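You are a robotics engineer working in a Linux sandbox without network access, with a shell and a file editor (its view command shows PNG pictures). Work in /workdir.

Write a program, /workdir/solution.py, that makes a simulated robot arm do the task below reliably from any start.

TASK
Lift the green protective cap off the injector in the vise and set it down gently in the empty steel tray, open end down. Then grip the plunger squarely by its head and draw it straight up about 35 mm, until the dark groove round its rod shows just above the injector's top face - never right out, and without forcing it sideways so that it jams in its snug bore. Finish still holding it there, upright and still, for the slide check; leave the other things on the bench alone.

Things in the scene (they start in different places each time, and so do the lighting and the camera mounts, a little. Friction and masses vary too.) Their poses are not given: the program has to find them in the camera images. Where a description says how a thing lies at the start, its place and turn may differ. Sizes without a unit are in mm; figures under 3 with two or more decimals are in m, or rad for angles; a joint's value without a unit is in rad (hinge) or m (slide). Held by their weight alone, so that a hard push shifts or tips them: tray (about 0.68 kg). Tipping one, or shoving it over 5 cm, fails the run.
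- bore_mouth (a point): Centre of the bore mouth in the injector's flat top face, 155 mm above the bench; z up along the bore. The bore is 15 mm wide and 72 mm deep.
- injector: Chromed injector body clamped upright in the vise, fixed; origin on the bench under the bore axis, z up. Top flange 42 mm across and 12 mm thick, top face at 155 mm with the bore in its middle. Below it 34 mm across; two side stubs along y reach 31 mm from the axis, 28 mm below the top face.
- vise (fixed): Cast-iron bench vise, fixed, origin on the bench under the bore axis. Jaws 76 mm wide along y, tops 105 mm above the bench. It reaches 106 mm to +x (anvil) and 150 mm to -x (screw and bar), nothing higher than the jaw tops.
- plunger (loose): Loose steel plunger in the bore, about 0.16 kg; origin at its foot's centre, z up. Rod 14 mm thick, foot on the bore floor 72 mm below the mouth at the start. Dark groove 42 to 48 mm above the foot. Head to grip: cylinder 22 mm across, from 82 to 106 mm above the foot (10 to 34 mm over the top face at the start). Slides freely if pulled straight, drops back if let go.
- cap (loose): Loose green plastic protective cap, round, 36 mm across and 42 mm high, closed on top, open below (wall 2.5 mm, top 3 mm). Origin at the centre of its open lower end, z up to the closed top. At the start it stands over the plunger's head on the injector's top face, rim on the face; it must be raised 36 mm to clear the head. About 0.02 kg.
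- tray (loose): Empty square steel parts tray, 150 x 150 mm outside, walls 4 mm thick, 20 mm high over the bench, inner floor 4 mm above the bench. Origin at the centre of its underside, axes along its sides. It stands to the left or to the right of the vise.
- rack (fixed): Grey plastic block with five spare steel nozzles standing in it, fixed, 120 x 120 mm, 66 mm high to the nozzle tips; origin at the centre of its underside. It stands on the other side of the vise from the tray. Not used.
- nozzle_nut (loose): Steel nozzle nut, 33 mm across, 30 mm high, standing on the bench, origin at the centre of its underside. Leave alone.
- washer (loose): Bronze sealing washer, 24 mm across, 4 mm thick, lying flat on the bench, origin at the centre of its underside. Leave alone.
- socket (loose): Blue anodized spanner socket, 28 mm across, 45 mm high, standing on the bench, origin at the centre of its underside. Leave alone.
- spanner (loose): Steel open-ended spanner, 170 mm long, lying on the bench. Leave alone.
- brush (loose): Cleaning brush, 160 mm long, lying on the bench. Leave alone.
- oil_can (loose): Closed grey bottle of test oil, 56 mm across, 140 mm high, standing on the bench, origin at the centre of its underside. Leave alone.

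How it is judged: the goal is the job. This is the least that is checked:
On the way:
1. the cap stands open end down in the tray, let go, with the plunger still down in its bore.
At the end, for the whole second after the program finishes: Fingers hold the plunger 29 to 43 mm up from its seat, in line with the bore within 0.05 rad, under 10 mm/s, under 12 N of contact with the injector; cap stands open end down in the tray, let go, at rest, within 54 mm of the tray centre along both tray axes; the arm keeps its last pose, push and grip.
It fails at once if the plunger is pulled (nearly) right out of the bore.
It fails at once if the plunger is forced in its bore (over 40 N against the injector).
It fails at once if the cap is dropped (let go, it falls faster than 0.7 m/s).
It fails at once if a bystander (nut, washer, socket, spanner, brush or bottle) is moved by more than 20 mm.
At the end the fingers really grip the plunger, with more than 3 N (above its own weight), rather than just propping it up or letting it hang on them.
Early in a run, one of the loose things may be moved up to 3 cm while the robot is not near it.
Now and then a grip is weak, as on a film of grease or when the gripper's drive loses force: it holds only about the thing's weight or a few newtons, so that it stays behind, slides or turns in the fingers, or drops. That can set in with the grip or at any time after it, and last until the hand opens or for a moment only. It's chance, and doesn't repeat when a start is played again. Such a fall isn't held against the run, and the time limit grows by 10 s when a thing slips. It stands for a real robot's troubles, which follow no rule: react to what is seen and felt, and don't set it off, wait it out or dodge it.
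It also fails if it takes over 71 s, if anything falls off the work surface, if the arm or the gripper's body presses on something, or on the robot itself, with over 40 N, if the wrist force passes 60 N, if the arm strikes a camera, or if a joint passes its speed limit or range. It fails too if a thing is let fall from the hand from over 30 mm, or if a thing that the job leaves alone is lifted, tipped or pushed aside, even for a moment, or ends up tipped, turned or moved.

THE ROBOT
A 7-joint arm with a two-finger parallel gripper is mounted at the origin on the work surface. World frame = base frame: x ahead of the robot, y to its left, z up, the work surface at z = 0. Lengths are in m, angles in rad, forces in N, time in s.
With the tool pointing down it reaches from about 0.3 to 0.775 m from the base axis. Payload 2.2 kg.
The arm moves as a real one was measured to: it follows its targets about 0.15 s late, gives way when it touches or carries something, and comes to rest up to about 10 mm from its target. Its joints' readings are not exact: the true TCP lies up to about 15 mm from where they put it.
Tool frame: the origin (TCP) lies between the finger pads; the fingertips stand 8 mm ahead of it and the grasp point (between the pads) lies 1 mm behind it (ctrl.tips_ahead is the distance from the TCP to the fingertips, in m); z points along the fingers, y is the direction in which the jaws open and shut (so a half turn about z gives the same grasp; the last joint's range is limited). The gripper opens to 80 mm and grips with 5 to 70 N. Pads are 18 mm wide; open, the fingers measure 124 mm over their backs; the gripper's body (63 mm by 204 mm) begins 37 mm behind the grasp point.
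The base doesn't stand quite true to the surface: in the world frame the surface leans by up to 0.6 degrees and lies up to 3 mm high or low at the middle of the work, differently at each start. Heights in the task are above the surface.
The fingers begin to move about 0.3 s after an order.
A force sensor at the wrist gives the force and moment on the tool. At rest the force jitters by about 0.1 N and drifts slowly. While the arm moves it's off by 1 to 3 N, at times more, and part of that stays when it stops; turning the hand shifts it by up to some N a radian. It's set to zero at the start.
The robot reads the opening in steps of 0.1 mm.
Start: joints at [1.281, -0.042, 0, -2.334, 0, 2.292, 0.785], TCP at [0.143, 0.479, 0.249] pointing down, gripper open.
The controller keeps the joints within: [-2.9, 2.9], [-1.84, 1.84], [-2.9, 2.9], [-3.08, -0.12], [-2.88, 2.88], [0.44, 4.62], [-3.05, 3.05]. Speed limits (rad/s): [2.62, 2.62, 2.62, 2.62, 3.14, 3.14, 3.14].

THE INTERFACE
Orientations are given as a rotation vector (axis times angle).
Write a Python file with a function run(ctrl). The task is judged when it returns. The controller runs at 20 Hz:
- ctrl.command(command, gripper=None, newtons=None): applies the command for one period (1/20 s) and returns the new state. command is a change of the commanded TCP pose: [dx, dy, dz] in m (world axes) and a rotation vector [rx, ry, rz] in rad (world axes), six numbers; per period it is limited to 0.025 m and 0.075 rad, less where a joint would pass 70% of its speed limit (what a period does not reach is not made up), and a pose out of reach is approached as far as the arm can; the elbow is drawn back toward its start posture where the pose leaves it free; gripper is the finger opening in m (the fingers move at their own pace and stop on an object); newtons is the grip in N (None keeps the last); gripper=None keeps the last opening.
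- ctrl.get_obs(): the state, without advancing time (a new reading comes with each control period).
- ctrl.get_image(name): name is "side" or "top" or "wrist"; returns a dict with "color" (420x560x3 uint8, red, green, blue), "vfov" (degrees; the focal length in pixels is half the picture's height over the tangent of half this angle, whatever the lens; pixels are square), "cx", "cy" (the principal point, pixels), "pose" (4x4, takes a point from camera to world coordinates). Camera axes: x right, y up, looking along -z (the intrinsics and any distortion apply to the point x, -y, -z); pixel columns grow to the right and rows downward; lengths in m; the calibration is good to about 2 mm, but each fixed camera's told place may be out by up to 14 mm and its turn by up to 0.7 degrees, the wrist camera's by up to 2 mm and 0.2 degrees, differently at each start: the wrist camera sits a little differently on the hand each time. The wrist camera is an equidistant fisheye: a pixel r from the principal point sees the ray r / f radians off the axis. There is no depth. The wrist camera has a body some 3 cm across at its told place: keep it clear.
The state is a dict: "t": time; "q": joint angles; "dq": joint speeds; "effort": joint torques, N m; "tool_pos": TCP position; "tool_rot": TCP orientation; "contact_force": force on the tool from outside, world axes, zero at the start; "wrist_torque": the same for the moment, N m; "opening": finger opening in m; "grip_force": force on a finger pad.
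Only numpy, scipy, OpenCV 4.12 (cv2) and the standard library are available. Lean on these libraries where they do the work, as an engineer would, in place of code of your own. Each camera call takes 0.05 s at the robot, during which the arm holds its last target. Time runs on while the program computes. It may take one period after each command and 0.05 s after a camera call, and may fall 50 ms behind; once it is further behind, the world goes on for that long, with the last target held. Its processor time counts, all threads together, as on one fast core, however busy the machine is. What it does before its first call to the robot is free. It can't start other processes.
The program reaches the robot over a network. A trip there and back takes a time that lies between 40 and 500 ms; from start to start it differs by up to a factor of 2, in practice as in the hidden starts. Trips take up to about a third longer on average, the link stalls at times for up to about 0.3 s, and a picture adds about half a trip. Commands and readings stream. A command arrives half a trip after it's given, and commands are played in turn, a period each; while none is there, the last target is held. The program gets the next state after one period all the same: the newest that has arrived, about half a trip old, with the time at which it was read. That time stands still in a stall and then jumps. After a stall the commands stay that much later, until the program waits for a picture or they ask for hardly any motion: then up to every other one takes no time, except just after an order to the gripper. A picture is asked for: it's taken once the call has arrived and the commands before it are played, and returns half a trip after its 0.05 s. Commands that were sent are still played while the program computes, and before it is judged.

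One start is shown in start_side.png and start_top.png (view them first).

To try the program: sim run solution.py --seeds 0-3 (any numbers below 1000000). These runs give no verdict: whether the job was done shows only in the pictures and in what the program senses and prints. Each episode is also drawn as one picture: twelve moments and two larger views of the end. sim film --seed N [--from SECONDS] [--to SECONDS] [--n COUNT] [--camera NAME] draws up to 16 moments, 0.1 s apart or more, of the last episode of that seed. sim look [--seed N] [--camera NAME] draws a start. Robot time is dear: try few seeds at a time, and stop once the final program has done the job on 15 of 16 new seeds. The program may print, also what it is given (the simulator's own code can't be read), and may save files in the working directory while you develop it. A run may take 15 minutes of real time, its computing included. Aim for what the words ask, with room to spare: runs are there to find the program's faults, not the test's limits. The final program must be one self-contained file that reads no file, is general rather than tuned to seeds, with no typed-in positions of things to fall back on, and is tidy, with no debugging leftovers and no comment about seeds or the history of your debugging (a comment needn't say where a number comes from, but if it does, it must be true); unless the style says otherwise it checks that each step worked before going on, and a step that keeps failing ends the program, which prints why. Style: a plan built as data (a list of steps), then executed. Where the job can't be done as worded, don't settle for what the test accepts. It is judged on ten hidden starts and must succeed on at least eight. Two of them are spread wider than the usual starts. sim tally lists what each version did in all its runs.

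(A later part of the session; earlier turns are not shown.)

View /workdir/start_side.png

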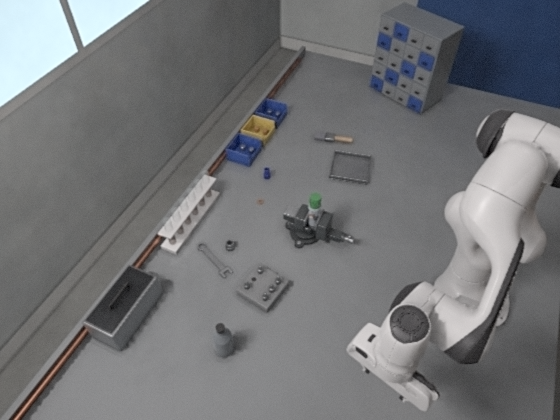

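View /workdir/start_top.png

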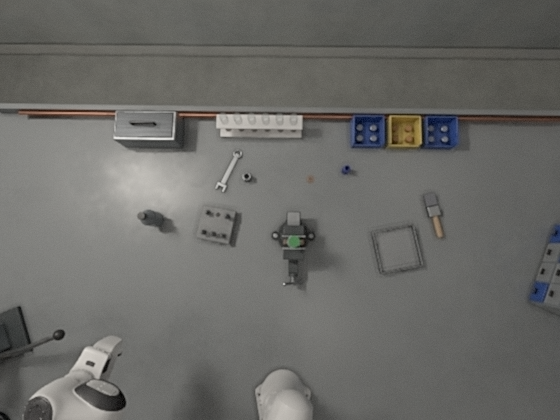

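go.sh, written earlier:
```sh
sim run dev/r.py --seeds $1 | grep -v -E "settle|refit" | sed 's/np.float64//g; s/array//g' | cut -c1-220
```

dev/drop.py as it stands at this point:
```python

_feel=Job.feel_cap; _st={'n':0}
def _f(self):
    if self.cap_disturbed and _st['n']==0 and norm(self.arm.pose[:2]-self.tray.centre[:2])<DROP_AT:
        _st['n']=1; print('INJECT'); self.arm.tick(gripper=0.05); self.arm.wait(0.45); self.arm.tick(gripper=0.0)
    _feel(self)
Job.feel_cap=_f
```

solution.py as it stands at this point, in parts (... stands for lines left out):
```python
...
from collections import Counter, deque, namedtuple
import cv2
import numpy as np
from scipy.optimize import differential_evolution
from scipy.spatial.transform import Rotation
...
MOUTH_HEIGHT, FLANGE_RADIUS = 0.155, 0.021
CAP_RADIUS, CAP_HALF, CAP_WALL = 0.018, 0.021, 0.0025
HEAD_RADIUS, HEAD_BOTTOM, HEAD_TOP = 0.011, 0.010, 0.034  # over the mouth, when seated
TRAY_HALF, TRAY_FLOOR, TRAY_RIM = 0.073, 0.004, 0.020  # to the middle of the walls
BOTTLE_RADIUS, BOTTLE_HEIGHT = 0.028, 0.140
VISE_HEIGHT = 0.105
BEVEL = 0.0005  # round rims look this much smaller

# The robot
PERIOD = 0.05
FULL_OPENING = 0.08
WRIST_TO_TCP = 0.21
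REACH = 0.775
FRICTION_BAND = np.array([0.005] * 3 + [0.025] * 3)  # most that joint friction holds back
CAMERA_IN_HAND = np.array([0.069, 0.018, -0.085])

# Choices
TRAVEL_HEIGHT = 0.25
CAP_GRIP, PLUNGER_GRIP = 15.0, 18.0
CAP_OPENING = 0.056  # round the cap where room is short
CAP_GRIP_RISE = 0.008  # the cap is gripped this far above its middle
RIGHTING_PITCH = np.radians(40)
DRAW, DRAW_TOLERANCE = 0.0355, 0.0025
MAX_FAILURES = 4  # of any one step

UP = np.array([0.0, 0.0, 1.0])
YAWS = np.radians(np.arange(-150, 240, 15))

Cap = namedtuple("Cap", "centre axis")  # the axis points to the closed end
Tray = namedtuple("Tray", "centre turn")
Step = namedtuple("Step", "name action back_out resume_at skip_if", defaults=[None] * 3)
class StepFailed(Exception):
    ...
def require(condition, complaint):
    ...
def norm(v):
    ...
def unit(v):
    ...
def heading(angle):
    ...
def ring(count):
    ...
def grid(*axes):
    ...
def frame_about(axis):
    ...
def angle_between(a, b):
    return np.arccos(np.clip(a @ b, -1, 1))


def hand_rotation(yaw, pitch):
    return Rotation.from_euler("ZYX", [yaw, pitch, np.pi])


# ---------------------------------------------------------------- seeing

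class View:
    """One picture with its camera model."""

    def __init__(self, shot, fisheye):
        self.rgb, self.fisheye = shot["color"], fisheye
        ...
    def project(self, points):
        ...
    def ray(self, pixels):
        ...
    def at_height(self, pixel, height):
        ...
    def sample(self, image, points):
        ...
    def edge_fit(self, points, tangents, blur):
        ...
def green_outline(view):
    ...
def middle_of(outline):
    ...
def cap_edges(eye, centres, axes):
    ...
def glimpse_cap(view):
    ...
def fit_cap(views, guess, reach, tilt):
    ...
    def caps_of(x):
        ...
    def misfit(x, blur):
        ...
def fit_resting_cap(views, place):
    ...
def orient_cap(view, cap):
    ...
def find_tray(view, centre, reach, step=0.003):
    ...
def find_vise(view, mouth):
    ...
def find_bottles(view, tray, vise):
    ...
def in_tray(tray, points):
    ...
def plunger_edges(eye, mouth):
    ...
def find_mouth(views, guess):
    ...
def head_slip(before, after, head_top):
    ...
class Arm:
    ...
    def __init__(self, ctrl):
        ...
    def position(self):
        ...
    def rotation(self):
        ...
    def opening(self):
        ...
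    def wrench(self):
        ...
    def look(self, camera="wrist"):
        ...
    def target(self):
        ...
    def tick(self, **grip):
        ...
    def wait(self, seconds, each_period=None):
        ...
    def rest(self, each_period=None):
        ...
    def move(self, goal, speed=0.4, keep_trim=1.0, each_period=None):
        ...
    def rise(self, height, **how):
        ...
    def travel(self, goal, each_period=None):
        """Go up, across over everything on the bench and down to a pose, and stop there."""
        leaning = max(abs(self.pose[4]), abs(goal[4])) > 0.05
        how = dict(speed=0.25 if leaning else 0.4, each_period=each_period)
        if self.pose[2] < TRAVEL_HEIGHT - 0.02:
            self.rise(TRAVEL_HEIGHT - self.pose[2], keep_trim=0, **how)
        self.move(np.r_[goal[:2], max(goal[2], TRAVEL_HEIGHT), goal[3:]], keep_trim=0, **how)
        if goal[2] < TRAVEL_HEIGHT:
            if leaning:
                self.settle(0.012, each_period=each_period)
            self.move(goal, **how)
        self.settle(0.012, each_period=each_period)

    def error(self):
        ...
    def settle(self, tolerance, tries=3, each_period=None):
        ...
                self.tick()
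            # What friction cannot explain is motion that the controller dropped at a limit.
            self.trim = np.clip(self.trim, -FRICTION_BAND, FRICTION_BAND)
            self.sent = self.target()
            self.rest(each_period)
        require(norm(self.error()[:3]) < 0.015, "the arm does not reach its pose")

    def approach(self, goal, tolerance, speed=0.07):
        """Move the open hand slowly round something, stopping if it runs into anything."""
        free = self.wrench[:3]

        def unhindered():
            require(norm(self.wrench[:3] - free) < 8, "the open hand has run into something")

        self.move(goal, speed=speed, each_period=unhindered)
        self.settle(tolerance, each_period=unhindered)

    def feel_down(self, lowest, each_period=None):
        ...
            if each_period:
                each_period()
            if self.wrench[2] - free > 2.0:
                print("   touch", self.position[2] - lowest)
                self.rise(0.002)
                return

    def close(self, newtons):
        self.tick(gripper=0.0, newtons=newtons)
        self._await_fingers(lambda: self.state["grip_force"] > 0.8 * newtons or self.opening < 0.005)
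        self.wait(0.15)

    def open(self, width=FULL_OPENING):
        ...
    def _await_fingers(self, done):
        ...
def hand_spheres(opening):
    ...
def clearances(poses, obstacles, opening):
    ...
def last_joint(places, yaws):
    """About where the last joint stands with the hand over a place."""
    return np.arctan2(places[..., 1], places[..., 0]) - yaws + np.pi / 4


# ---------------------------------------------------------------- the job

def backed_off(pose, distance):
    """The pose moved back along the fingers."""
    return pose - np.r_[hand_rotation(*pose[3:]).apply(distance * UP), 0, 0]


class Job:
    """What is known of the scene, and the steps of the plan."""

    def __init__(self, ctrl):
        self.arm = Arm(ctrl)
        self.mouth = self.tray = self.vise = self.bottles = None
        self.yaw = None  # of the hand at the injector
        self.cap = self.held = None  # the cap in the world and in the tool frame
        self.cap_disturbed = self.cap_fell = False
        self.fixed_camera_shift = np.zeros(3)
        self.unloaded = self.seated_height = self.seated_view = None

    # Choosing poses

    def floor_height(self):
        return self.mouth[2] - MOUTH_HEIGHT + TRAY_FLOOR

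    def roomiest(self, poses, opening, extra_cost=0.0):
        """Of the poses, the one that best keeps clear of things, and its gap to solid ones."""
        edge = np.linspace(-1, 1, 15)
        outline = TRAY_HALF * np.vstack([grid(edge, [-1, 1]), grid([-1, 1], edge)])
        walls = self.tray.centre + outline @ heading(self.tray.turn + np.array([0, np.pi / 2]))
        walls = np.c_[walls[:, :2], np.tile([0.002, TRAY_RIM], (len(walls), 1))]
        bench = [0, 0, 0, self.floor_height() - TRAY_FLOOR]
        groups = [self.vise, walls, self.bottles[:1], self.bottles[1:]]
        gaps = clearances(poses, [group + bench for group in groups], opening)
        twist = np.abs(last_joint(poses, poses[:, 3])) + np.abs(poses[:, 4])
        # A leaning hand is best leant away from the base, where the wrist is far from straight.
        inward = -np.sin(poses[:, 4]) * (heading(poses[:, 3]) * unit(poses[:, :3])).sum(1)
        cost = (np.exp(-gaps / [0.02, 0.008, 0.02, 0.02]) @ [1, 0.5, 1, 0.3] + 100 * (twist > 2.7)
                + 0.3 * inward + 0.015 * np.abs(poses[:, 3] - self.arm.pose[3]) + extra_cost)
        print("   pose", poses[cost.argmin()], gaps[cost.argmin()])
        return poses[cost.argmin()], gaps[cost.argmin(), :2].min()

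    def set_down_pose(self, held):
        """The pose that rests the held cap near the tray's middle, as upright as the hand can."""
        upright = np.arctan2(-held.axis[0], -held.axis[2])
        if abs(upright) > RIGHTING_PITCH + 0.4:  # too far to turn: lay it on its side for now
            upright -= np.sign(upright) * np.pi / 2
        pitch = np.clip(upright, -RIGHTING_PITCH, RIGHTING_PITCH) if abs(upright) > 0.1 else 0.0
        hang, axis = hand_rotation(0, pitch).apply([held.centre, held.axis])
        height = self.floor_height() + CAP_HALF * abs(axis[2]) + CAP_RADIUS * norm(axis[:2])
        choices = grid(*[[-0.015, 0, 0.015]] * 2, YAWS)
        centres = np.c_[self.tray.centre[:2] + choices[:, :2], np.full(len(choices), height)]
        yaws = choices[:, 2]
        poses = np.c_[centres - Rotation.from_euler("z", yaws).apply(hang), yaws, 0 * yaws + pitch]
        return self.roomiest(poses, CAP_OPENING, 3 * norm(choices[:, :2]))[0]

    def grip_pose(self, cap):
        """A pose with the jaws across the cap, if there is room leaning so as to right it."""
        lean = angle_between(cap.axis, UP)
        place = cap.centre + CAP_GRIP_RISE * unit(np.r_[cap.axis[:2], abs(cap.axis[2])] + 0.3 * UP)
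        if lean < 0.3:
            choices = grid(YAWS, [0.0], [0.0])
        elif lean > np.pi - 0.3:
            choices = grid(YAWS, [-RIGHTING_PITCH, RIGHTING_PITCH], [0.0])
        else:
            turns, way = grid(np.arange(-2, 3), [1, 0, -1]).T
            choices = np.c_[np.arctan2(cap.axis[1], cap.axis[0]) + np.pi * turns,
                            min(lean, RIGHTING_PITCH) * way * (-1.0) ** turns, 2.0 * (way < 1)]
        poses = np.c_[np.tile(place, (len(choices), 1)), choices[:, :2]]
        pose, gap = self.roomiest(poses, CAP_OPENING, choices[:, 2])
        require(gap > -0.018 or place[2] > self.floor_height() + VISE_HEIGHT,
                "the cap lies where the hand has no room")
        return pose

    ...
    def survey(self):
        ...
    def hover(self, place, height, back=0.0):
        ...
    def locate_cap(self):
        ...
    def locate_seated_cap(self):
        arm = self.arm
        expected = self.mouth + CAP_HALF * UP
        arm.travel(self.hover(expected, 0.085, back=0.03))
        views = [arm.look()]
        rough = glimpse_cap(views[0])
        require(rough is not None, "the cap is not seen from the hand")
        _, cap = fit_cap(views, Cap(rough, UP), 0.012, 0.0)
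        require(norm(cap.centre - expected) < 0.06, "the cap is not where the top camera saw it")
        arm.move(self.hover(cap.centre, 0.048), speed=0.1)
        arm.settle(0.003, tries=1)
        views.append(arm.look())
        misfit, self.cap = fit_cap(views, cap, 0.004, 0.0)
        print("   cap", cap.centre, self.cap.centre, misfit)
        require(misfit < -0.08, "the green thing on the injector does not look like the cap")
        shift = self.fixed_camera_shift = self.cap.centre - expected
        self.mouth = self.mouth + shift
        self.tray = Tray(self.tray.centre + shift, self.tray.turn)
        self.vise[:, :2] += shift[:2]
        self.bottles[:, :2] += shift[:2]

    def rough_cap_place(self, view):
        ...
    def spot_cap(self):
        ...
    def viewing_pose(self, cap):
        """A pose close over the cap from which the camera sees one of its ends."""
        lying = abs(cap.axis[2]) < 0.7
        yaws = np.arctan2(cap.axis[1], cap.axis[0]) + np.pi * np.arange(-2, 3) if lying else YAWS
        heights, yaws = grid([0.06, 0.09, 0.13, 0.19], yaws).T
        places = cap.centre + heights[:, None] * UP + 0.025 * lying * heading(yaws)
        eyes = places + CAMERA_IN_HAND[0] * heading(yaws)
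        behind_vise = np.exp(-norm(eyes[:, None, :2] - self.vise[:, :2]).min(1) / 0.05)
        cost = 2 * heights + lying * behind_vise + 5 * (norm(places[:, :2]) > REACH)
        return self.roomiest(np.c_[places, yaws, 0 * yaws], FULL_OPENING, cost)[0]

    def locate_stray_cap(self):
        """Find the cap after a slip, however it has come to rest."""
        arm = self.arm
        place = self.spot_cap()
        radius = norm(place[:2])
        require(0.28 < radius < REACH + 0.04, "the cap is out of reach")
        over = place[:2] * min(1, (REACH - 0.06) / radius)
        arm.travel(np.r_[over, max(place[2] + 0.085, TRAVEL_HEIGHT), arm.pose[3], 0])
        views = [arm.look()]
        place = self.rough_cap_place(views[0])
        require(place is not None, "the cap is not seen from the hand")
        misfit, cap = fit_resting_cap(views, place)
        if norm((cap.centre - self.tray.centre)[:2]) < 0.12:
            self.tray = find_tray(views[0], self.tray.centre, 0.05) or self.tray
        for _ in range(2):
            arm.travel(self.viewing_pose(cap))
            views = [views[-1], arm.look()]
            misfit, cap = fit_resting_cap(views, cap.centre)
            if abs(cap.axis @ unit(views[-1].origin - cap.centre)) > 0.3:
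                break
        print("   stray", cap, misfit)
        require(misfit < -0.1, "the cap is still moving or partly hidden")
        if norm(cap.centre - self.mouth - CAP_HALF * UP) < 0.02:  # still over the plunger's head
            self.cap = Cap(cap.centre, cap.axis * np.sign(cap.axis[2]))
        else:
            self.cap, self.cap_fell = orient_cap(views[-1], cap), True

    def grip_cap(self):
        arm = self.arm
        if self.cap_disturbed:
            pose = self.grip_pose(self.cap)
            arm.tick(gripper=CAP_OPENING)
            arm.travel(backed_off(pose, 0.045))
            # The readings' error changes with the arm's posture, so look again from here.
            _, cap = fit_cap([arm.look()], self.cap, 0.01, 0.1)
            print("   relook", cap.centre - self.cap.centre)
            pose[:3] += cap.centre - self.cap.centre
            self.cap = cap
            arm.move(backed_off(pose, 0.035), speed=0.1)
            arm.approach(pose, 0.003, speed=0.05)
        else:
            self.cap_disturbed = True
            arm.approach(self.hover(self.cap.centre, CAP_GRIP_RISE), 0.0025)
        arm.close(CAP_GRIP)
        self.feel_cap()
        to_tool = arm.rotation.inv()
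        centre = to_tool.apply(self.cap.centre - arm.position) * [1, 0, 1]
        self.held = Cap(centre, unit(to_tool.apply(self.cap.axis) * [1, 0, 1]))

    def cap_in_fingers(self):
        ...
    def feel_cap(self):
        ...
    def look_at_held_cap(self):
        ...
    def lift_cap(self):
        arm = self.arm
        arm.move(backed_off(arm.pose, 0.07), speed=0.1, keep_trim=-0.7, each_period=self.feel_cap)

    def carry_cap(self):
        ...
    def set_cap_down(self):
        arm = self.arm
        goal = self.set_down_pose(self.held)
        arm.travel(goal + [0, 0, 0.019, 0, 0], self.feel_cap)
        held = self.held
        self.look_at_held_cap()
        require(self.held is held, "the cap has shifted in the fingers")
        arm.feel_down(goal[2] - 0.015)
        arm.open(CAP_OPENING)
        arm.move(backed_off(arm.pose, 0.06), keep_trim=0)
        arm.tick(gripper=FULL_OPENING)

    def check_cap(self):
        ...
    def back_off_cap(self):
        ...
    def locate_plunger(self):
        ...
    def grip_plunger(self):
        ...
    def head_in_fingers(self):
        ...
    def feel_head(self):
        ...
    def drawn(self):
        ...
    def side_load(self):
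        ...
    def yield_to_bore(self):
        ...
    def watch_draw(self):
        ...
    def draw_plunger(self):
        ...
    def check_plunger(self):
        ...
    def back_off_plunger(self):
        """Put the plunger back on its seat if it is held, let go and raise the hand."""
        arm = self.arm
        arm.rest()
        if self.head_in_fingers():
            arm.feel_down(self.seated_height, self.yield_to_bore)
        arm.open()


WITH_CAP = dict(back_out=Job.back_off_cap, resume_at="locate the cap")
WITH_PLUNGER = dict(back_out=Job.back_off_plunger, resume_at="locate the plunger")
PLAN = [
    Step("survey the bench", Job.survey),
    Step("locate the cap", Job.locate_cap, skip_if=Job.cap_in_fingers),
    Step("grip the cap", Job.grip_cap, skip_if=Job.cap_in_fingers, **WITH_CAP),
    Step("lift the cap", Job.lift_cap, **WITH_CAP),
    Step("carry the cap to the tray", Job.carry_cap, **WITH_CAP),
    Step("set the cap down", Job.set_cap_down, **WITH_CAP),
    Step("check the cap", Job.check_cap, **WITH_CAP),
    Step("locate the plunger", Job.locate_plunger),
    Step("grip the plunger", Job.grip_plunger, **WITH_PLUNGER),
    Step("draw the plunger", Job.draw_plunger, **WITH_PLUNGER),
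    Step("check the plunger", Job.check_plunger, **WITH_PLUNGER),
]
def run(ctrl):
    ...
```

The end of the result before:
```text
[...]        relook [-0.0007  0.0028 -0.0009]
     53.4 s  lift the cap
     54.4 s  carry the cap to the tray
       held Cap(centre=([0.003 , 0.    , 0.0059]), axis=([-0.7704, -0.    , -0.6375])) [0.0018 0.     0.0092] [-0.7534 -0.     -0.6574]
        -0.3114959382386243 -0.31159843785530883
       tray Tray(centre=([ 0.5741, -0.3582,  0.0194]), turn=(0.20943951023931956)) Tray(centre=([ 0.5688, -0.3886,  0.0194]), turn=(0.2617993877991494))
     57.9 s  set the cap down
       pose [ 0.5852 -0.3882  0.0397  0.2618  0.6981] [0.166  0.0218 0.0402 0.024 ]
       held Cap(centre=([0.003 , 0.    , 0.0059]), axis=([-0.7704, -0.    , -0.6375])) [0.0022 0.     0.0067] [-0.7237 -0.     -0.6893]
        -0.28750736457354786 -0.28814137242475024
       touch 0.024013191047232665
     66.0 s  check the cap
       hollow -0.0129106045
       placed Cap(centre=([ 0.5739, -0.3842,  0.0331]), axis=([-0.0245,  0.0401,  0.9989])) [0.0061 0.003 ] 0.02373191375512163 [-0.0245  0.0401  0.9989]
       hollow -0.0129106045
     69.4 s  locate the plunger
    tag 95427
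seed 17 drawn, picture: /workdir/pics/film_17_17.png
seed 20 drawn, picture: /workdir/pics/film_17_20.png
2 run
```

```bash
cd /workdir && python3 - <<'E'
import pickle,numpy as np
from scipy.spatial.transform import Rotation as Rot
np.set_printoptions(precision=2,suppress=True,linewidth=200)
log,ims=pickle.load(open('dev/rec_95427.pkl','rb'))
p=ims[0][2]['tool_pos'].copy()
for k,(c,g,n,o) in enumerate(log):
    p=p+c[:3]
    if k%10==0 and 15<o['t']<58: print('%.1f'%o['t'],o['q'],(o['tool_pos']*1e3).round(),((p-o['tool_pos'])*1e3).round(),Rot.from_rotvec(o['tool_rot']).as_euler('ZYX')[:2],o['contact_force'].round(0))
E
```

```text
15.3 [-0.49  0.41 -0.06 -1.64  0.04  2.04 -1.09] [ 570. -344.  273.] [ 1. -5. -3.] [ 1.31 -0.02] [-0.  0.  0.]
16.2 [-0.5   0.42 -0.05 -1.64  0.04  2.04 -1.09] [ 570. -344.  269.] [27. -6. -9.] [ 1.31 -0.02] [-0.  0. -0.]
16.6 [-0.5   0.52 -0.02 -1.52  0.04  2.04 -1.07] [ 607. -342.  254.] [16. -9. -4.] [ 1.32 -0.02] [2. 2. 0.]
17.2 [-0.5   0.57 -0.02 -1.45  0.03  2.04 -1.06] [ 623. -348.  249.] [-0. -3.  1.] [ 1.32 -0.01] [-0.  0.  0.]
18.6 [-0.5   0.58 -0.02 -1.44  0.03  2.04 -1.02] [ 625. -349.  251.] [ 24. -10.  -1.] [ 1.27 -0.01] [ 0.  1. -0.]
19.1 [-0.47  0.72 -0.04 -1.21  0.03  1.95 -0.63] [ 659. -361.  252.] [ 39. -13.  -2.] [ 0.89 -0.01] [-0. -0.  0.]
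19.6 [-0.46  1.05 -0.08 -0.7   0.06  1.71 -0.16] [ 695. -373.  217.] [26. -8. 32.] [0.43 0.02] [ 2. -2. -4.]
20.1 [-0.46  1.08 -0.08 -0.61  0.06  1.69 -0.03] [ 703. -373.  232.] [ 17.  -8. -63.] [0.31 0.01] [ 1. -1.  1.]
20.6 [-0.46  1.11 -0.06 -0.81  0.06  1.9  -0.03] [ 702. -371.  138.] [ 18. -10.  -1.] [0.31 0.  ] [ 0. -0. -1.]
21.1 [-0.46  1.11 -0.06 -0.82  0.06  1.92 -0.03] [ 704. -370.  133.] [ 31. -19.   7.] [0.31 0.  ] [ 1. -0. -0.]
21.6 [-0.47  1.23 -0.05 -0.59  0.04  1.83  0.02] [ 717. -375.  137.] [ 21. -16.   3.] [ 0.28 -0.01] [ 1.  0. -1.]
23.5 [-0.47  1.26 -0.03 -0.53  0.02  1.81  0.03] [ 718. -378.  138.] [ 20. -13.   3.] [ 0.27 -0.01] [ 1. -0. -0.]
23.9 [-0.48  1.25 -0.03 -0.55  0.02  1.81  0.03] [ 716. -377.  137.] [17. -9. 72.] [ 0.27 -0.01] [ 0. -0. -0.]
24.5 [-0.48  1.15 -0.02 -0.55  0.02  1.72  0.03] [ 716. -374.  214.] [ 16. -13.  36.] [ 0.27 -0.02] [1. 1. 1.]
24.9 [-0.48  1.18 -0.05 -0.39  0.05  1.58  0.03] [ 705. -375.  251.] [  5. -17.  -1.] [ 0.26 -0.01] [0. 0. 1.]
25.5 [-0.55  1.31 -0.01 -0.19  0.16  1.65 -0.01] [ 717. -403.  253.] [-34.   3.  -3.] [ 0.24 -0.21] [ 0. -1.  2.]
25.9 [-0.62  1.35  0.07 -0.18  0.32  1.84 -0.09] [ 736. -439.  257.] [-62.  36.  -7.] [ 0.21 -0.49] [1. 0. 1.]
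26.4 [-0.65  1.38  0.1  -0.17  0.4   1.92 -0.14] [ 743. -452.  260.] [-69.  49. -10.] [ 0.2  -0.61] [ 0. -0.  0.]
26.9 [-0.65  1.38  0.11 -0.17  0.4   1.92 -0.15] [ 743. -451.  261.] [-94.  64. -14.] [ 0.2  -0.62] [ 1. -0.  0.]
27.4 [-0.66  1.38  0.1  -0.17  0.44  1.93 -0.16] [ 744. -454.  260.] [-129.   90.  -18.] [ 0.19 -0.65] [ 0. -0.  0.]
28.0 [-0.66  1.39  0.05 -0.17  0.51  1.95 -0.17] [ 745. -458.  260.] [-153.  109.  -20.] [ 0.19 -0.67] [ 0. -0.  0.]
28.5 [-0.66  1.39  0.03 -0.17  0.54  1.96 -0.18] [ 745. -460.  259.] [-166.  121.  -21.] [ 0.18 -0.68] [1. 0. 0.]
28.9 [-0.66  1.39 -0.01 -0.17  0.58  1.96 -0.18] [ 744. -463.  259.] [-197.  148.  -25.] [ 0.18 -0.68] [-0.  0.  0.]
29.4 [-0.65  1.39 -0.06 -0.17  0.63  1.96 -0.19] [ 744. -463.  259.] [-229.  172.  -28.] [ 0.18 -0.68] [0. 0. 0.]
30.0 [-0.65  1.39 -0.11 -0.17  0.67  1.96 -0.19] [ 743. -464.  259.] [-235.  178.  -29.] [ 0.18 -0.68] [ 0. -0.  0.]
30.5 [-0.64  1.39 -0.13 -0.17  0.69  1.96 -0.19] [ 744. -464.  259.] [-264.  201.  -32.] [ 0.18 -0.68] [-0. -0.  0.]
31.0 [-0.64  1.39 -0.18 -0.17  0.74  1.96 -0.19] [ 744. -464.  259.] [-296.  226.  -35.] [ 0.18 -0.68] [-0. -0.  0.]
31.4 [-0.63  1.39 -0.24 -0.17  0.8   1.96 -0.19] [ 745. -463.  259.] [-319.  243.  -37.] [ 0.19 -0.68] [ 0. -0.  0.]
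31.9 [-0.62  1.4  -0.28 -0.17  0.83  1.96 -0.19] [ 746. -463.  259.] [-320.  243.  -37.] [ 0.19 -0.67] [ 0. -0.  0.]
32.5 [-0.62  1.4  -0.28 -0.17  0.83  1.96 -0.19] [ 746. -462.  259.] [-331.  235.  -12.] [ 0.19 -0.67] [-0. -0. -0.]
33.0 [-0.65  1.34 -0.28 -0.18  0.84  1.89 -0.21] [ 729. -475.  295.] [-324.  245.  -38.] [ 0.21 -0.67] [-1. -1.  1.]
33.5 [-0.62  1.26 -0.26 -0.31  0.73  1.88 -0.21] [ 725. -473.  289.] [-319.  243.  -37.] [ 0.22 -0.58] [ 1. -0. -0.]
33.9 [-0.64  1.16  0.06 -0.42  0.18  1.76 -0.07] [ 703. -447.  277.] [-297.  217.  -30.] [ 0.22 -0.3 ] [ 2.  0. -0.]
34.5 [-0.61  1.14  0.09 -0.43  0.    1.6  -0.  ] [ 677. -427.  267.] [-271.  197.  -21.] [ 0.22 -0.08] [ 1. -0. -1.]
35.0 [-0.59  1.13  0.06 -0.44 -0.01  1.58 -0.  ] [ 671. -427.  266.] [-273.  202.  -19.] [ 0.22 -0.04] [ 1. -1. -0.]
35.3 [-0.59  1.13  0.05 -0.44 -0.01  1.58 -0.  ] [ 670. -428.  266.] [-300.  223.  -15.] [ 0.22 -0.04] [ 1. -0.  0.]
36.0 [-0.58  0.81  0.02 -0.98 -0.01  1.76  0.04] [ 643. -405.  272.] [-272.  200.  -21.] [0.19 0.02] [ 0.  0. -1.]
36.5 [-0.58  0.78  0.02 -1.04 -0.01  1.78  0.04] [ 636. -403.  271.] [-266.  198.  -20.] [0.19 0.03] [ 0. -0. -0.]
37.3 [-0.57  0.77  0.02 -1.08 -0.01  1.82  0.04] [ 637. -399.  262.] [-275.  235.  -34.] [0.19 0.02] [ 1. -1.  0.]
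37.8 [-0.54  0.66  0.02 -1.31 -0.01  1.93  0.05] [ 629. -361.  247.] [-267.  200.  -21.] [0.22 0.02] [ 0. -0.  0.]
39.0 [-0.54  0.64  0.02 -1.33 -0.01  1.94  0.05] [ 626. -360.  246.] [-256.  196.  -20.] [0.22 0.02] [ 1. -0. -0.]
39.5 [-0.53  0.7   0.02 -1.22 -0.01  1.93  0.06] [ 648. -369.  256.] [-197.  176.  -30.] [ 0.21 -0.01] [-1.  0. -0.]
40.0 [-0.52  1.08  0.02 -0.62 -0.01  1.69  0.08] [ 695. -385.  235.] [-235.  189.  -53.] [ 0.2 -0. ] [-0. -2.  3.]
40.5 [-0.52  1.09  0.02 -0.77 -0.01  1.84  0.08] [ 694. -381.  160.] [-233.  185.  -54.] [0.21 0.01] [ 0. -0. -2.]
41.0 [-0.52  1.11  0.02 -0.82 -0.01  1.91  0.08] [ 693. -381.  126.] [-232.  185.  -20.] [0.21 0.01] [ 0. -0. -0.]
41.5 [-0.52  1.14  0.02 -0.76 -0.01  1.9   0.09] [ 700. -385.  133.] [-211.  181.  -23.] [ 0.2 -0. ] [0. 0. 0.]
42.0 [-0.5   1.27  0.02 -0.54 -0.01  1.83  0.11] [ 714. -385.  130.] [-225.  182.  -21.] [ 0.18 -0.02] [ 1. -1.  0.]
43.4 [-0.5   1.27  0.02 -0.53 -0.01  1.82  0.11] [ 714. -386.  131.] [-230.  187.    0.] [ 0.18 -0.03] [ 1. -0. -0.]
43.9 [-0.5   1.21  0.02 -0.5  -0.01  1.74  0.11] [ 713. -383.  183.] [-229.  185.   38.] [ 0.18 -0.02] [ 1. -0.  1.]
44.4 [-0.5   1.13  0.02 -0.5  -0.    1.65  0.11] [ 706. -378.  245.] [-232.  178.  -19.] [ 0.18 -0.03] [0. 0. 1.]
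44.9 [-0.56  0.84  0.04 -1.    0.11  2.04  0.02] [ 705. -401.  272.] [-258.  197.  -45.] [ 0.19 -0.23] [ 1. -1.  3.]
45.4 [-0.75  0.63  0.21 -1.52  0.4   2.46 -0.28] [ 664. -393.  241.] [-239.  186.  -14.] [ 0.19 -0.51] [ 0. -1.  0.]
45.9 [-0.92  0.57  0.39 -1.69  0.63  2.61 -0.55] [ 644. -388.  241.] [-221.  181.  -14.] [ 0.2  -0.69] [ 0. -0. -0.]
46.4 [-0.93  0.57  0.39 -1.69  0.63  2.62 -0.56] [ 645. -387.  242.] [-209.  170.   -9.] [ 0.2  -0.69] [ 0. -0.  0.]
46.9 [-0.92  0.57  0.39 -1.67  0.63  2.62 -0.55] [ 652. -393.  256.] [-213.  174.  -22.] [ 0.21 -0.71] [ 0. -0.  0.]
47.4 [-0.92  0.57  0.39 -1.67  0.63  2.62 -0.55] [ 652. -393.  255.] [-213.  173.  -44.] [ 0.21 -0.71] [ 0. -0.  0.]
47.9 [-0.92  0.66  0.4  -1.67  0.63  2.69 -0.58] [ 650. -393.  196.] [-211.  174.  -99.] [ 0.18 -0.69] [-1. -0.  0.]
48.4 [-0.93  0.88  0.44 -1.63  0.64  2.84 -0.7 ] [ 648. -389.   83.] [-209.  170.  -29.] [ 0.19 -0.67] [ 1. -1.  1.]
48.9 [-0.95  0.93  0.47 -1.59  0.64  2.86 -0.72] [ 654. -393.   74.] [-215.  174.  -20.] [ 0.19 -0.69] [ 0.  0. -0.]
49.7 [-0.95  0.93  0.48 -1.59  0.64  2.86 -0.72] [ 655. -392.   73.] [-209.  177.  -29.] [ 0.18 -0.7 ] [-0. -0.  1.]
50.2 [-0.95  0.96  0.49 -1.57  0.62  2.87 -0.72] [ 660. -388.   63.] [-202.  175.  -34.] [ 0.19 -0.7 ] [ 0. -0. -0.]
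50.7 [-0.93  1.03  0.49 -1.51  0.59  2.88 -0.71] [ 673. -383.   45.] [-207.  172.  -27.] [ 0.21 -0.71] [1. 0. 0.]
51.2 [-0.92  1.06  0.49 -1.48  0.56  2.88 -0.7 ] [ 679. -385.   40.] [-213.  174.  -22.] [ 0.21 -0.71] [ 0. -0.  0.]
51.7 [-0.92  1.07  0.49 -1.46  0.54  2.88 -0.67] [ 682. -386.   39.] [-206.  170.  -28.] [ 0.2  -0.71] [-0. -0.  0.]
52.2 [-0.9   1.1   0.48 -1.41  0.52  2.88 -0.64] [ 690. -390.   34.] [-214.  174.  -23.] [ 0.19 -0.71] [ 0. -1.  0.]
52.7 [-0.9   1.1   0.48 -1.41  0.51  2.88 -0.63] [ 690. -389.   34.] [-214.  173.  -23.] [ 0.19 -0.7 ] [ 0. -0. -0.]
53.2 [-0.9   1.1   0.48 -1.41  0.5   2.88 -0.62] [ 690. -389.   34.] [-214.  173.  -22.] [ 0.19 -0.7 ] [ 0. -0.  0.]
53.7 [-0.9   1.1   0.48 -1.41  0.49  2.88 -0.61] [ 690. -389.   34.] [-237.  179.   -2.] [ 0.19 -0.7 ] [ 0. -0.  0.]
54.2 [-1.    1.04  0.55 -1.51  0.48  2.88 -0.64] [ 670. -397.   59.] [-245.  182.    6.] [ 0.18 -0.72] [ 1. -1. -1.]
54.7 [-1.07  0.94  0.58 -1.63  0.48  2.88 -0.65] [ 647. -398.   84.] [-220.  179.   28.] [ 0.19 -0.71] [-0. -0. -0.]
55.2 [-1.07  0.78  0.59 -1.65  0.48  2.81 -0.58] [ 659. -403.  175.] [-232.  184.   44.] [ 0.22 -0.74] [ 0. -2.  1.]
55.7 [-1.07  0.62  0.56 -1.68  0.48  2.68 -0.49] [ 650. -400.  250.] [-233.  186.  -21.] [ 0.22 -0.72] [ 0. -0.  1.]
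56.2 [-0.96  0.56  0.43 -1.69  0.38  2.57 -0.34] [ 637. -388.  246.] [-251.  191.  -16.] [ 0.21 -0.58] [-1. -1.  1.]
56.7 [-0.78  0.47  0.24 -1.69  0.1   2.32 -0.07] [ 601. -366.  245.] [-241.  184.  -16.] [ 0.21 -0.25] [ 1. -0. -0.]
57.2 [-0.68  0.46  0.14 -1.65 -0.03  2.14  0.04] [ 580. -356.  245.] [-223.  176.  -16.] [ 0.2  -0.05] [ 1. -0. -0.]
```

```bash
cd /workdir && python3 - <<'E'
s=open('solution.py').read()
def sub(a,b,new):
    global s
    i=s.index(a); j=s.index(b,i) if b else len(s); s=s[:i]+new+s[j:]
def rep(a,b):
    global s
    assert a in s,a
    s=s.replace(a,b)
rep("REACH = 0.775\n","SHOULDER_HEIGHT = 0.333\nREACH, EASY_REACH = 0.775, 0.75  # from shoulder to wrist\n")
sub("def backed_off","class Job","")
rep("# ---------------------------------------------------------------- seeing",'''def backed_off(pose, distance):
    """The pose moved back along the fingers."""
    return pose - np.r_[hand_rotation(*pose[3:]).apply(distance * UP), 0, 0]


def wrist_from_shoulder(poses):
    lean = np.sin(poses[..., 4:]) * heading(poses[..., 3]) + np.cos(poses[..., 4:]) * UP
    return poses[..., :3] + WRIST_TO_TCP * lean - SHOULDER_HEIGHT * UP


def within_reach(pose):
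    """The pose, drawn in toward the base if it would stretch the elbow nearly straight."""
    wrist = wrist_from_shoulder(pose)
    excess = norm(wrist[:2]) - np.sqrt(EASY_REACH ** 2 - wrist[2] ** 2)
    return pose - np.r_[max(excess, 0) * unit(wrist[:2]), 0, 0, 0]


# ---------------------------------------------------------------- seeing''')
sub("        if self.pose[2] < TRAVEL_HEIGHT - 0.02","            if leaning:",'''        if self.pose[2] < TRAVEL_HEIGHT - 0.02:
            up = np.r_[self.pose[:2], TRAVEL_HEIGHT, self.pose[3:]]
            self.move(within_reach(up), keep_trim=0, **how)
        over = np.r_[goal[:2], max(goal[2], TRAVEL_HEIGHT), goal[3:]]
        self.move(within_reach(over), keep_trim=0, **how)
        if goal[2] < TRAVEL_HEIGHT:
''')
sub("    def approach(","    def close(",'''    def approach(self, goal, tolerance):
        """Move the open hand slowly round something, stopping if it runs into anything."""
        free = self.wrench[:3]

        def unhindered():
            require(norm(self.wrench[:3] - free) < 8, "the open hand has run into something")

        self.move(goal, speed=0.07, each_period=unhindered)
        self.settle(tolerance, each_period=unhindered)

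    def creep(self, way, distance, each_period=None):
        """Go slowly one way until something pushes back, or for the distance."""
        free, start = self.wrench[:3], self.position
        for _ in range(int((distance + 0.015) / CREEP_SPEED / PERIOD)):
            self.pose = self.pose + np.r_[way * CREEP_SPEED * PERIOD, 0, 0]
            self.tick()
            if each_period:
                each_period()
            if (free - self.wrench[:3]) @ way > 2.0:
                print("   touch", (self.position - start) @ way - distance)
                self.move(self.pose - np.r_[0.003 * way, 0, 0])
                return
            if (self.position - start) @ way > distance:
                return

''')
rep("RIGHTING_PITCH = ","CREEP_SPEED = 0.015\nRIGHTING_PITCH = ")
rep("arm.feel_down(goal[2] - 0.015)","arm.creep(-UP, arm.position[2] - goal[2] + 0.015)")
rep("arm.feel_down(self.seated_height, self.yield_to_bore)","arm.creep(-UP, self.drawn(), self.yield_to_bore)")
sub("    def roomiest","    def set_down_pose",'''    def gaps(self, poses, opening):
        """The hand's gaps in each pose to the vise, the tray's walls and the two bottles."""
        edge = np.linspace(-1, 1, 15)
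        outline = TRAY_HALF * np.vstack([grid(edge, [-1, 1]), grid([-1, 1], edge)])
        walls = self.tray.centre + outline @ heading(self.tray.turn + np.array([0, np.pi / 2]))
        walls = np.c_[walls[:, :2], np.tile([0.002, TRAY_RIM], (len(walls), 1))]
        bench = [0, 0, 0, self.floor_height() - TRAY_FLOOR]
        groups = [self.vise, walls, self.bottles[:1], self.bottles[1:]]
        return clearances(poses, [group + bench for group in groups], opening)

    def roomiest(self, poses, opening, extra_cost):
        """Of the poses, the one that best keeps clear of things and of the arm's limits."""
        crowding = np.exp(-self.gaps(poses, opening) / [0.02, 0.012, 0.02, 0.02]) @ [1, 0.3, 1, 0.3]
        twisted = np.abs(last_joint(poses, poses[:, 3])) + np.abs(poses[:, 4]) > 2.7
        stretch = np.maximum(norm(wrist_from_shoulder(poses)) - EASY_REACH, 0) / (REACH - EASY_REACH)
        # Leaning toward the base straightens the wrist, which makes the elbow swing.
        inward = -np.sin(poses[:, 4]) * (heading(poses[:, 3]) * unit(poses[:, :3])).sum(1)
        turning = np.abs(poses[:, 3] - self.arm.pose[3])
        cost = crowding + 100 * twisted + stretch ** 2 + 0.3 * inward + 0.04 * turning + extra_cost
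        print("   pose", poses[cost.argmin()], self.gaps(poses, opening)[cost.argmin()])
        return poses[cost.argmin()]

    def hop(self, goal):
        """Take the empty hand to a pose, directly if that is near and the way is clear."""
        arm = self.arm
        path = np.linspace(arm.pose, goal, 12)
        if norm((goal - arm.pose)[:2]) < 0.1 and self.gaps(path, arm.opening).min() > 0.012:
            arm.move(goal, speed=0.25, keep_trim=0)
            arm.settle(0.012)
        else:
            arm.travel(goal)

''')
rep("3 * norm(choices[:, :2]))[0]","3 * norm(choices[:, :2]))")
rep('''        pose, gap = self.roomiest(poses, CAP_OPENING, choices[:, 2])
        require(gap > -0.018 or place[2] > self.floor_height() + VISE_HEIGHT,
                "the cap lies where the hand has no room")
''','''        pose = self.roomiest(poses, CAP_OPENING, choices[:, 2])
        on_vise = place[2] > self.floor_height() + VISE_HEIGHT
        require(on_vise or self.gaps(pose[None], CAP_OPENING)[0, 0] > -0.018,
                "the cap lies too close under the vise")
        require(norm(wrist_from_shoulder(pose)) < REACH + 0.01, "the cap is out of reach")
''')
sub("        cost = 2 * heights + lying","    def locate_stray",'''        cost = 2 * heights + lying * behind_vise
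        return within_reach(self.roomiest(np.c_[places, yaws, 0 * yaws], FULL_OPENING, cost))

''')
sub("        radius = norm(place[:2])","        views = [arm.look()]\n        place",'''        require(0.28 < norm(place[:2]) < REACH + 0.08, "the cap is out of reach")
        arm.travel(np.r_[place[:2], max(place[2] + 0.085, TRAVEL_HEIGHT), arm.pose[3], 0])
''')
rep("arm.travel(self.viewing_pose(cap))","self.hop(self.viewing_pose(cap))")
sub("    def grip_cap(","        arm.close(CAP",'''    def reach_round_stray_cap(self):
        arm = self.arm
        pose = self.grip_pose(self.cap)
        arm.tick(gripper=CAP_OPENING)
        self.hop(backed_off(pose, 0.045))
        # The readings' error changes with the arm's posture, so look again from here.
        _, cap = fit_cap([arm.look()], self.cap, 0.007, 0.1)
        print("   relook", cap.centre - self.cap.centre)
        pose[:3] += cap.centre - self.cap.centre
        self.cap = cap
        # A finger may land on the tray's wall, which still leaves it low enough to grip.
        arm.approach(backed_off(pose, 0.02), 0.003)
        arm.creep(hand_rotation(*pose[3:]).apply(UP), 0.016)
        arm.rest()

    def grip_cap(self):
        arm = self.arm
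        if self.cap_disturbed:
            self.reach_round_stray_cap()
        else:
            self.cap_disturbed = True
            arm.approach(self.hover(self.cap.centre, CAP_GRIP_RISE), 0.0025)
''')
rep("arm.move(backed_off(arm.pose, 0.07), speed","arm.move(backed_off(arm.pose, 0.07), speed")
open('solution.py','w').write(s)
E
sed -i 's/self.arm.tick(gripper=0.0)$/self.arm.tick(gripper=0.0); self.arm.wait(0.8)/' dev/drop.py
(cat solution.py; echo DROP_AT=0.02; cat dev/drop.py dev/rec.py) > dev/r.py; sh dev/go.sh 17,20,22
```

```text
seed 17: ran (59.26 s, 3.09 s of it while the program computed)
  peaks (forces smoothed over 0.04 s; joint_speed as a share of its limit): {'wrist_N': 8.93, 'joint_speed': 0.69}
  printed:
      0.0 s  survey the bench
       pose [0.3811 0.258  0.033  2.0944 0.    ] [0.1825 0.0329 0.1405 0.082 ]
      0.1 s  locate the cap
       cap [ 0.564  -0.0271  0.1854] [ 0.5641 -0.0272  0.1852] -0.22075122441273187
      5.9 s  grip the cap
      9.1 s  lift the cap
     10.2 s  carry the cap to the tray
    INJECT
             failed: the cap is not between the fingers
     15.7 s  locate the cap
       pose [0.3538 0.2569 0.1651 1.2004 0.    ] [0.2003 0.13   0.1973 0.047 ]
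       stray Cap(centre=([0.3447, 0.2336, 0.0308]), axis=([0.3666, 0.9302, 0.0193])) -0.21853008705188984
       hollow 0.12926531
     19.8 s  grip the cap
       pose [ 0.3419  0.2265  0.0332  1.1954 -0.6981] [0.1043 0.0029 0.268  0.0303]
       relook [-0.0048 -0.0015 -0.0012]
     27.6 s  lift the cap
     28.7 s  carry the cap to the tray
       held Cap(centre=([0.0026, 0.    , 0.006 ]), axis=([-0.8105, -0.    , -0.5857])) [-0.0018  0.      0.0161] [-0.7834  0.     -0.6214]
        -0.2700746213749899 -0.27039850626002676
       tray Tray(centre=([0.3977, 0.237 , 0.0232]), turn=(1.2042771838760873)) Tray(centre=([0.3862, 0.2211, 0.0232]), turn=(1.2042771838760873))
     32.1 s  set the cap down
       pose [0.3881 0.2215 0.0442 0.2618 0.6981] [0.1095 0.0232 0.1292 0.1073]
       held Cap(centre=([0.0026, 0.    , 0.006 ]), axis=([-0.8105, -0.    , -0.5857])) [-0.0016 -0.      0.0155] [-0.7889 -0.     -0.6145]
        -0.2718846730261741 -0.2746120987513532
       touch -0.012750639895370355
     41.0 s  check the cap
       hollow -0.02328062
       placed Cap(centre=([0.3791, 0.2272, 0.0352]), axis=([-0.037 ,  0.0215,  0.9991])) [0.0032 0.0089] 0.022071993096115298 [-0.037   0.0215  0.9991]
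       hollow -0.02328062
     43.4 s  locate the plunger
       mouth [ 0.5641 -0.0272  0.1642] [ 0.5641 -0.0292  0.1607] [ 0.5641 -0.0277  0.1635] 0.18965536926791604
     51.1 s  grip the plunger
       gripped [ 0.0006 -0.0002 -0.0004  0.0028  0.002   0.0062] [ 0.1125  0.1936 -0.61    0.0205 -0.0107  0.0085] 0.021526999999999998
     53.9 s  draw the plunger
       draw 0.0009340228065827447 [-2.1236 -1.4487 -1.5774 -0.3396  0.5199  0.0142] [-0.0017 -0.0008  0.0005  0.0127 -0.0207 -0.004 ]
       draw 0.0007447698756661222 [-1.7672 -0.9056 -1.6695 -0.2307  0.4519  0.0088] [-0.0017 -0.0005  0.0003  0.0127 -0.0204 -0.0035]
       draw 0.0006674370691061512 [-1.7137 -0.6922 -1.5755 -0.1545  0.4167  0.007 ] [-0.0017 -0.0004  0.0003  0.0127 -0.0202 -0.0033]
       draw 0.0004490376183669195 [-1.5985 -0.4756 -1.4827 -0.0962  0.3766  0.006 ] [-0.0017 -0.0003  0.0001  0.0124 -0.0201 -0.003 ]
     57.5 s  check the plunger
       match 0.9900331497192383 (10, 45) 2224.023406726502
    plunger held 35.3 mm up, side load 1.5 N
    Done
    tag 51719
seed 20: ran (64.95 s, 2.79 s of it while the program computed)
  peaks (forces smoothed over 0.04 s; joint_speed as a share of its limit): {'wrist_N': 5.69, 'joint_speed': 0.34}
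  printed:
      0.0 s  survey the bench
       pose [ 0.57   -0.3614  0.033   1.309   0.    ] [0.1712 0.0287 0.0477 0.0698]
      0.2 s  locate the cap
       cap [ 0.4946 -0.0485  0.1841] [ 0.4944 -0.0499  0.1815] -0.21796769256010592
      6.7 s  grip the cap
      9.4 s  lift the cap
     10.5 s  carry the cap to the tray
    INJECT
             failed: the cap is not between the fingers
     16.0 s  locate the cap
       pose [ 0.7153 -0.3851  0.1318  0.2632  0.    ] [0.2046 0.1112 0.1391 0.0244]
       pose [ 0.7161 -0.3866  0.1229  0.2455  0.    ] [0.203  0.104  0.1369 0.0155]
       stray Cap(centre=([ 0.6908, -0.3902,  0.0433]), axis=([ 0.9093,  0.182 , -0.3743])) -0.23870731372048357
       hollow 0.016568422
     22.4 s  grip the cap
       pose [ 0.6845 -0.3915  0.048   0.1976 -0.6981] [0.1917 0.0241 0.0079 0.0432]
       relook [ 0.0005  0.0006 -0.0147]
     34.8 s  lift the cap
     35.9 s  carry the cap to the tray
       held Cap(centre=([ 0.0023, -0.    ,  0.0032]), axis=([-0.6276,  0.    , -0.7785])) [0.0006 0.     0.0042] [-0.7597 -0.     -0.6503]
        -0.2897660083395608 -0.3103047904536158
       tray Tray(centre=([ 0.5742, -0.3581,  0.0195]), turn=(0.20943951023931956)) Tray(centre=([ 0.566 , -0.3893,  0.0195]), turn=(0.2617993877991494))
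     39.8 s  set the cap down
       pose [ 0.5661 -0.374   0.0344  1.309   0.6785] [0.1066 0.0195 0.0773 0.0456]
       held Cap(centre=([ 0.0023, -0.    ,  0.0032]), axis=([-0.6276,  0.    , -0.7785])) [0.0012 0.     0.0034] [-0.761   0.     -0.6487]
        -0.2977909978497035 -0.29772361562538263
       touch -0.02341935152572628
     48.4 s  check the cap
       hollow -0.03614378
       placed Cap(centre=([ 0.5643, -0.3715,  0.0295]), axis=([-0.0247, -0.0025,  0.9997])) [0.0029 0.0176] 0.01997767897300825 [-0.0247 -0.0025  0.9997]
       hollow -0.03614378
     50.9 s  locate the plunger
       mouth [ 0.4944 -0.0499  0.1605] [ 0.4919 -0.0524  0.1514] [ 0.4929 -0.0519  0.1563] 0.24055534919643828
     56.9 s  grip the plunger
       gripped [-0.0002 -0.0005 -0.0003 -0.0019  0.0004 -0.0002] [-0.0922  0.033  -0.0375 -0.0024 -0.0063 -0.0007] 0.021526999999999998
     59.8 s  draw the plunger
       draw 0.007792079131794548 [-0.1774  0.4127 -1.8966  0.0456  0.0916  0.008 ] [-0.0004 -0.0003  0.0075  0.0012 -0.0015 -0.0008]
       draw -0.0005289659332932753 [-0.0557  0.3358 -1.8161  0.025   0.0412  0.0101] [-0.0002 -0.0003  0.007   0.002  -0.0006 -0.001 ]
     63.3 s  check the plunger
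       match 0.986919105052948 (10, 45) 2215.5535496145367
    plunger held 36.0 mm up, side load 0.2 N
    Done
    tag 95427
seed 22: stopped at 71.00 s: out of time (71.0 s, 4.07 s of it while the program computed)
  peaks (forces smoothed over 0.04 s; joint_speed as a share of its limit): {'wrist_N': 5.95, 'joint_speed': 0.68}
  printed:
      0.0 s  survey the bench
       pose [0.5099 0.3087 0.033  0.7854 0.    ] [0.1228 0.0305 0.1049 0.0394]
      0.1 s  locate the cap
       cap [0.5633 0.0497 0.1826] [0.5633 0.0496 0.1825] -0.22699116273638448
      6.4 s  grip the cap
      9.6 s  lift the cap
     10.6 s  carry the cap to the tray
    INJECT
             failed: the cap is not between the fingers
     16.1 s  locate the cap
       pose [0.5383 0.3579 0.0891 0.4287 0.    ] [0.1625 0.0584 0.0689 0.0938]
       stray Cap(centre=([0.5142, 0.3487, 0.0301]), axis=([ 0.9032,  0.428 , -0.0313])) -0.2108042982029787
       hollow 0.17970085
     20.3 s  grip the cap
       pose [ 0.5074  0.3454  0.0326  0.4426 -0.    ] [0.1484 0.0005 0.0915 0.0429]
       relook [-0.0036  0.0018 -0.0039]
     26.9 s  lift the cap
     28.0 s  carry the cap to the tray
       held Cap(centre=([0.009 , 0.    , 0.0068]), axis=([-0.9997, -0.    , -0.0261])) [0.0109 0.     0.0075] [-0.9855 -0.     -0.0347]
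        -0.23071420246645385 -0.23267252106123126
       tray Tray(centre=([0.539 , 0.3093, 0.0205]), turn=(0.2617993877991494)) Tray(centre=([0.5509, 0.2959, 0.0205]), turn=(0.2617993877991494))
     30.3 s  set the cap down
       pose [0.543  0.2914 0.0359 0.5236 0.    ] [0.0962 0.0224 0.1123 0.0581]
       held Cap(centre=([0.009 , 0.    , 0.0068]), axis=([-0.9997, -0.    , -0.0261])) [0.012  0.     0.0036] [-0.8202 -0.     -0.554 ]
        -0.2303504475608663 -0.19932270627963639
       touch -0.01206643319535939
     36.6 s  check the cap
       hollow 0.15772176
       placed Cap(centre=([0.5499, 0.2902, 0.0256]), axis=([ 0.9343,  0.3556, -0.0259])) [-0.0024 -0.0053] 0.015068986072399673 [-0.9343 -0.3556  0.0259]
       hollow 0.15772176
             failed: the cap does not stand open end down
     40.1 s  locate the cap
       pose [0.5766 0.295  0.0848 0.3382 0.    ] [0.0985 0.0525 0.0773 0.1068]
       stray Cap(centre=([0.5531, 0.2885, 0.0296]), axis=([ 0.9293,  0.3687, -0.0193])) -0.21395428280965562
       hollow 0.22390652
     44.0 s  grip the cap
       pose [ 0.546   0.2857  0.0321  0.3777 -0.6981] [ 0.0696  0.0176  0.1357 -0.0225]
       relook [-0.0078  0.0074 -0.0045]
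     57.0 s  lift the cap
     58.0 s  carry the cap to the tray
       held Cap(centre=([0.0025, 0.    , 0.0048]), axis=([-0.8395, -0.    , -0.5434])) [0.0051 0.     0.005 ] [-0.8113 -0.     -0.5836]
        -0.2645612673808015 -0.2648637515347571
       tray Tray(centre=([0.5393, 0.2887, 0.0205]), turn=(0.2617993877991494)) Tray(centre=([0.5494, 0.2935, 0.0205]), turn=(0.2617993877991494))
     61.9 s  set the cap down
       pose [0.5355 0.2791 0.0411 0.5236 0.6981] [0.1018 0.0184 0.0734 0.0783]
       held Cap(centre=([0.0025, 0.    , 0.0048]), axis=([-0.8395, -0.    , -0.5434])) [0.0034 0.     0.0063] [-0.7925 -0.     -0.6097]
        -0.292547837063718 -0.29477924137593997
       touch -0.012406094662742326
     70.3 s  check the cap
    tag 87152
seed 17 drawn, picture: /workdir/pics/film_20_17.png
seed 20 drawn, picture: /workdir/pics/film_20_20.png
seed 22 drawn, picture: /workdir/pics/film_20_22.png
3 run
```

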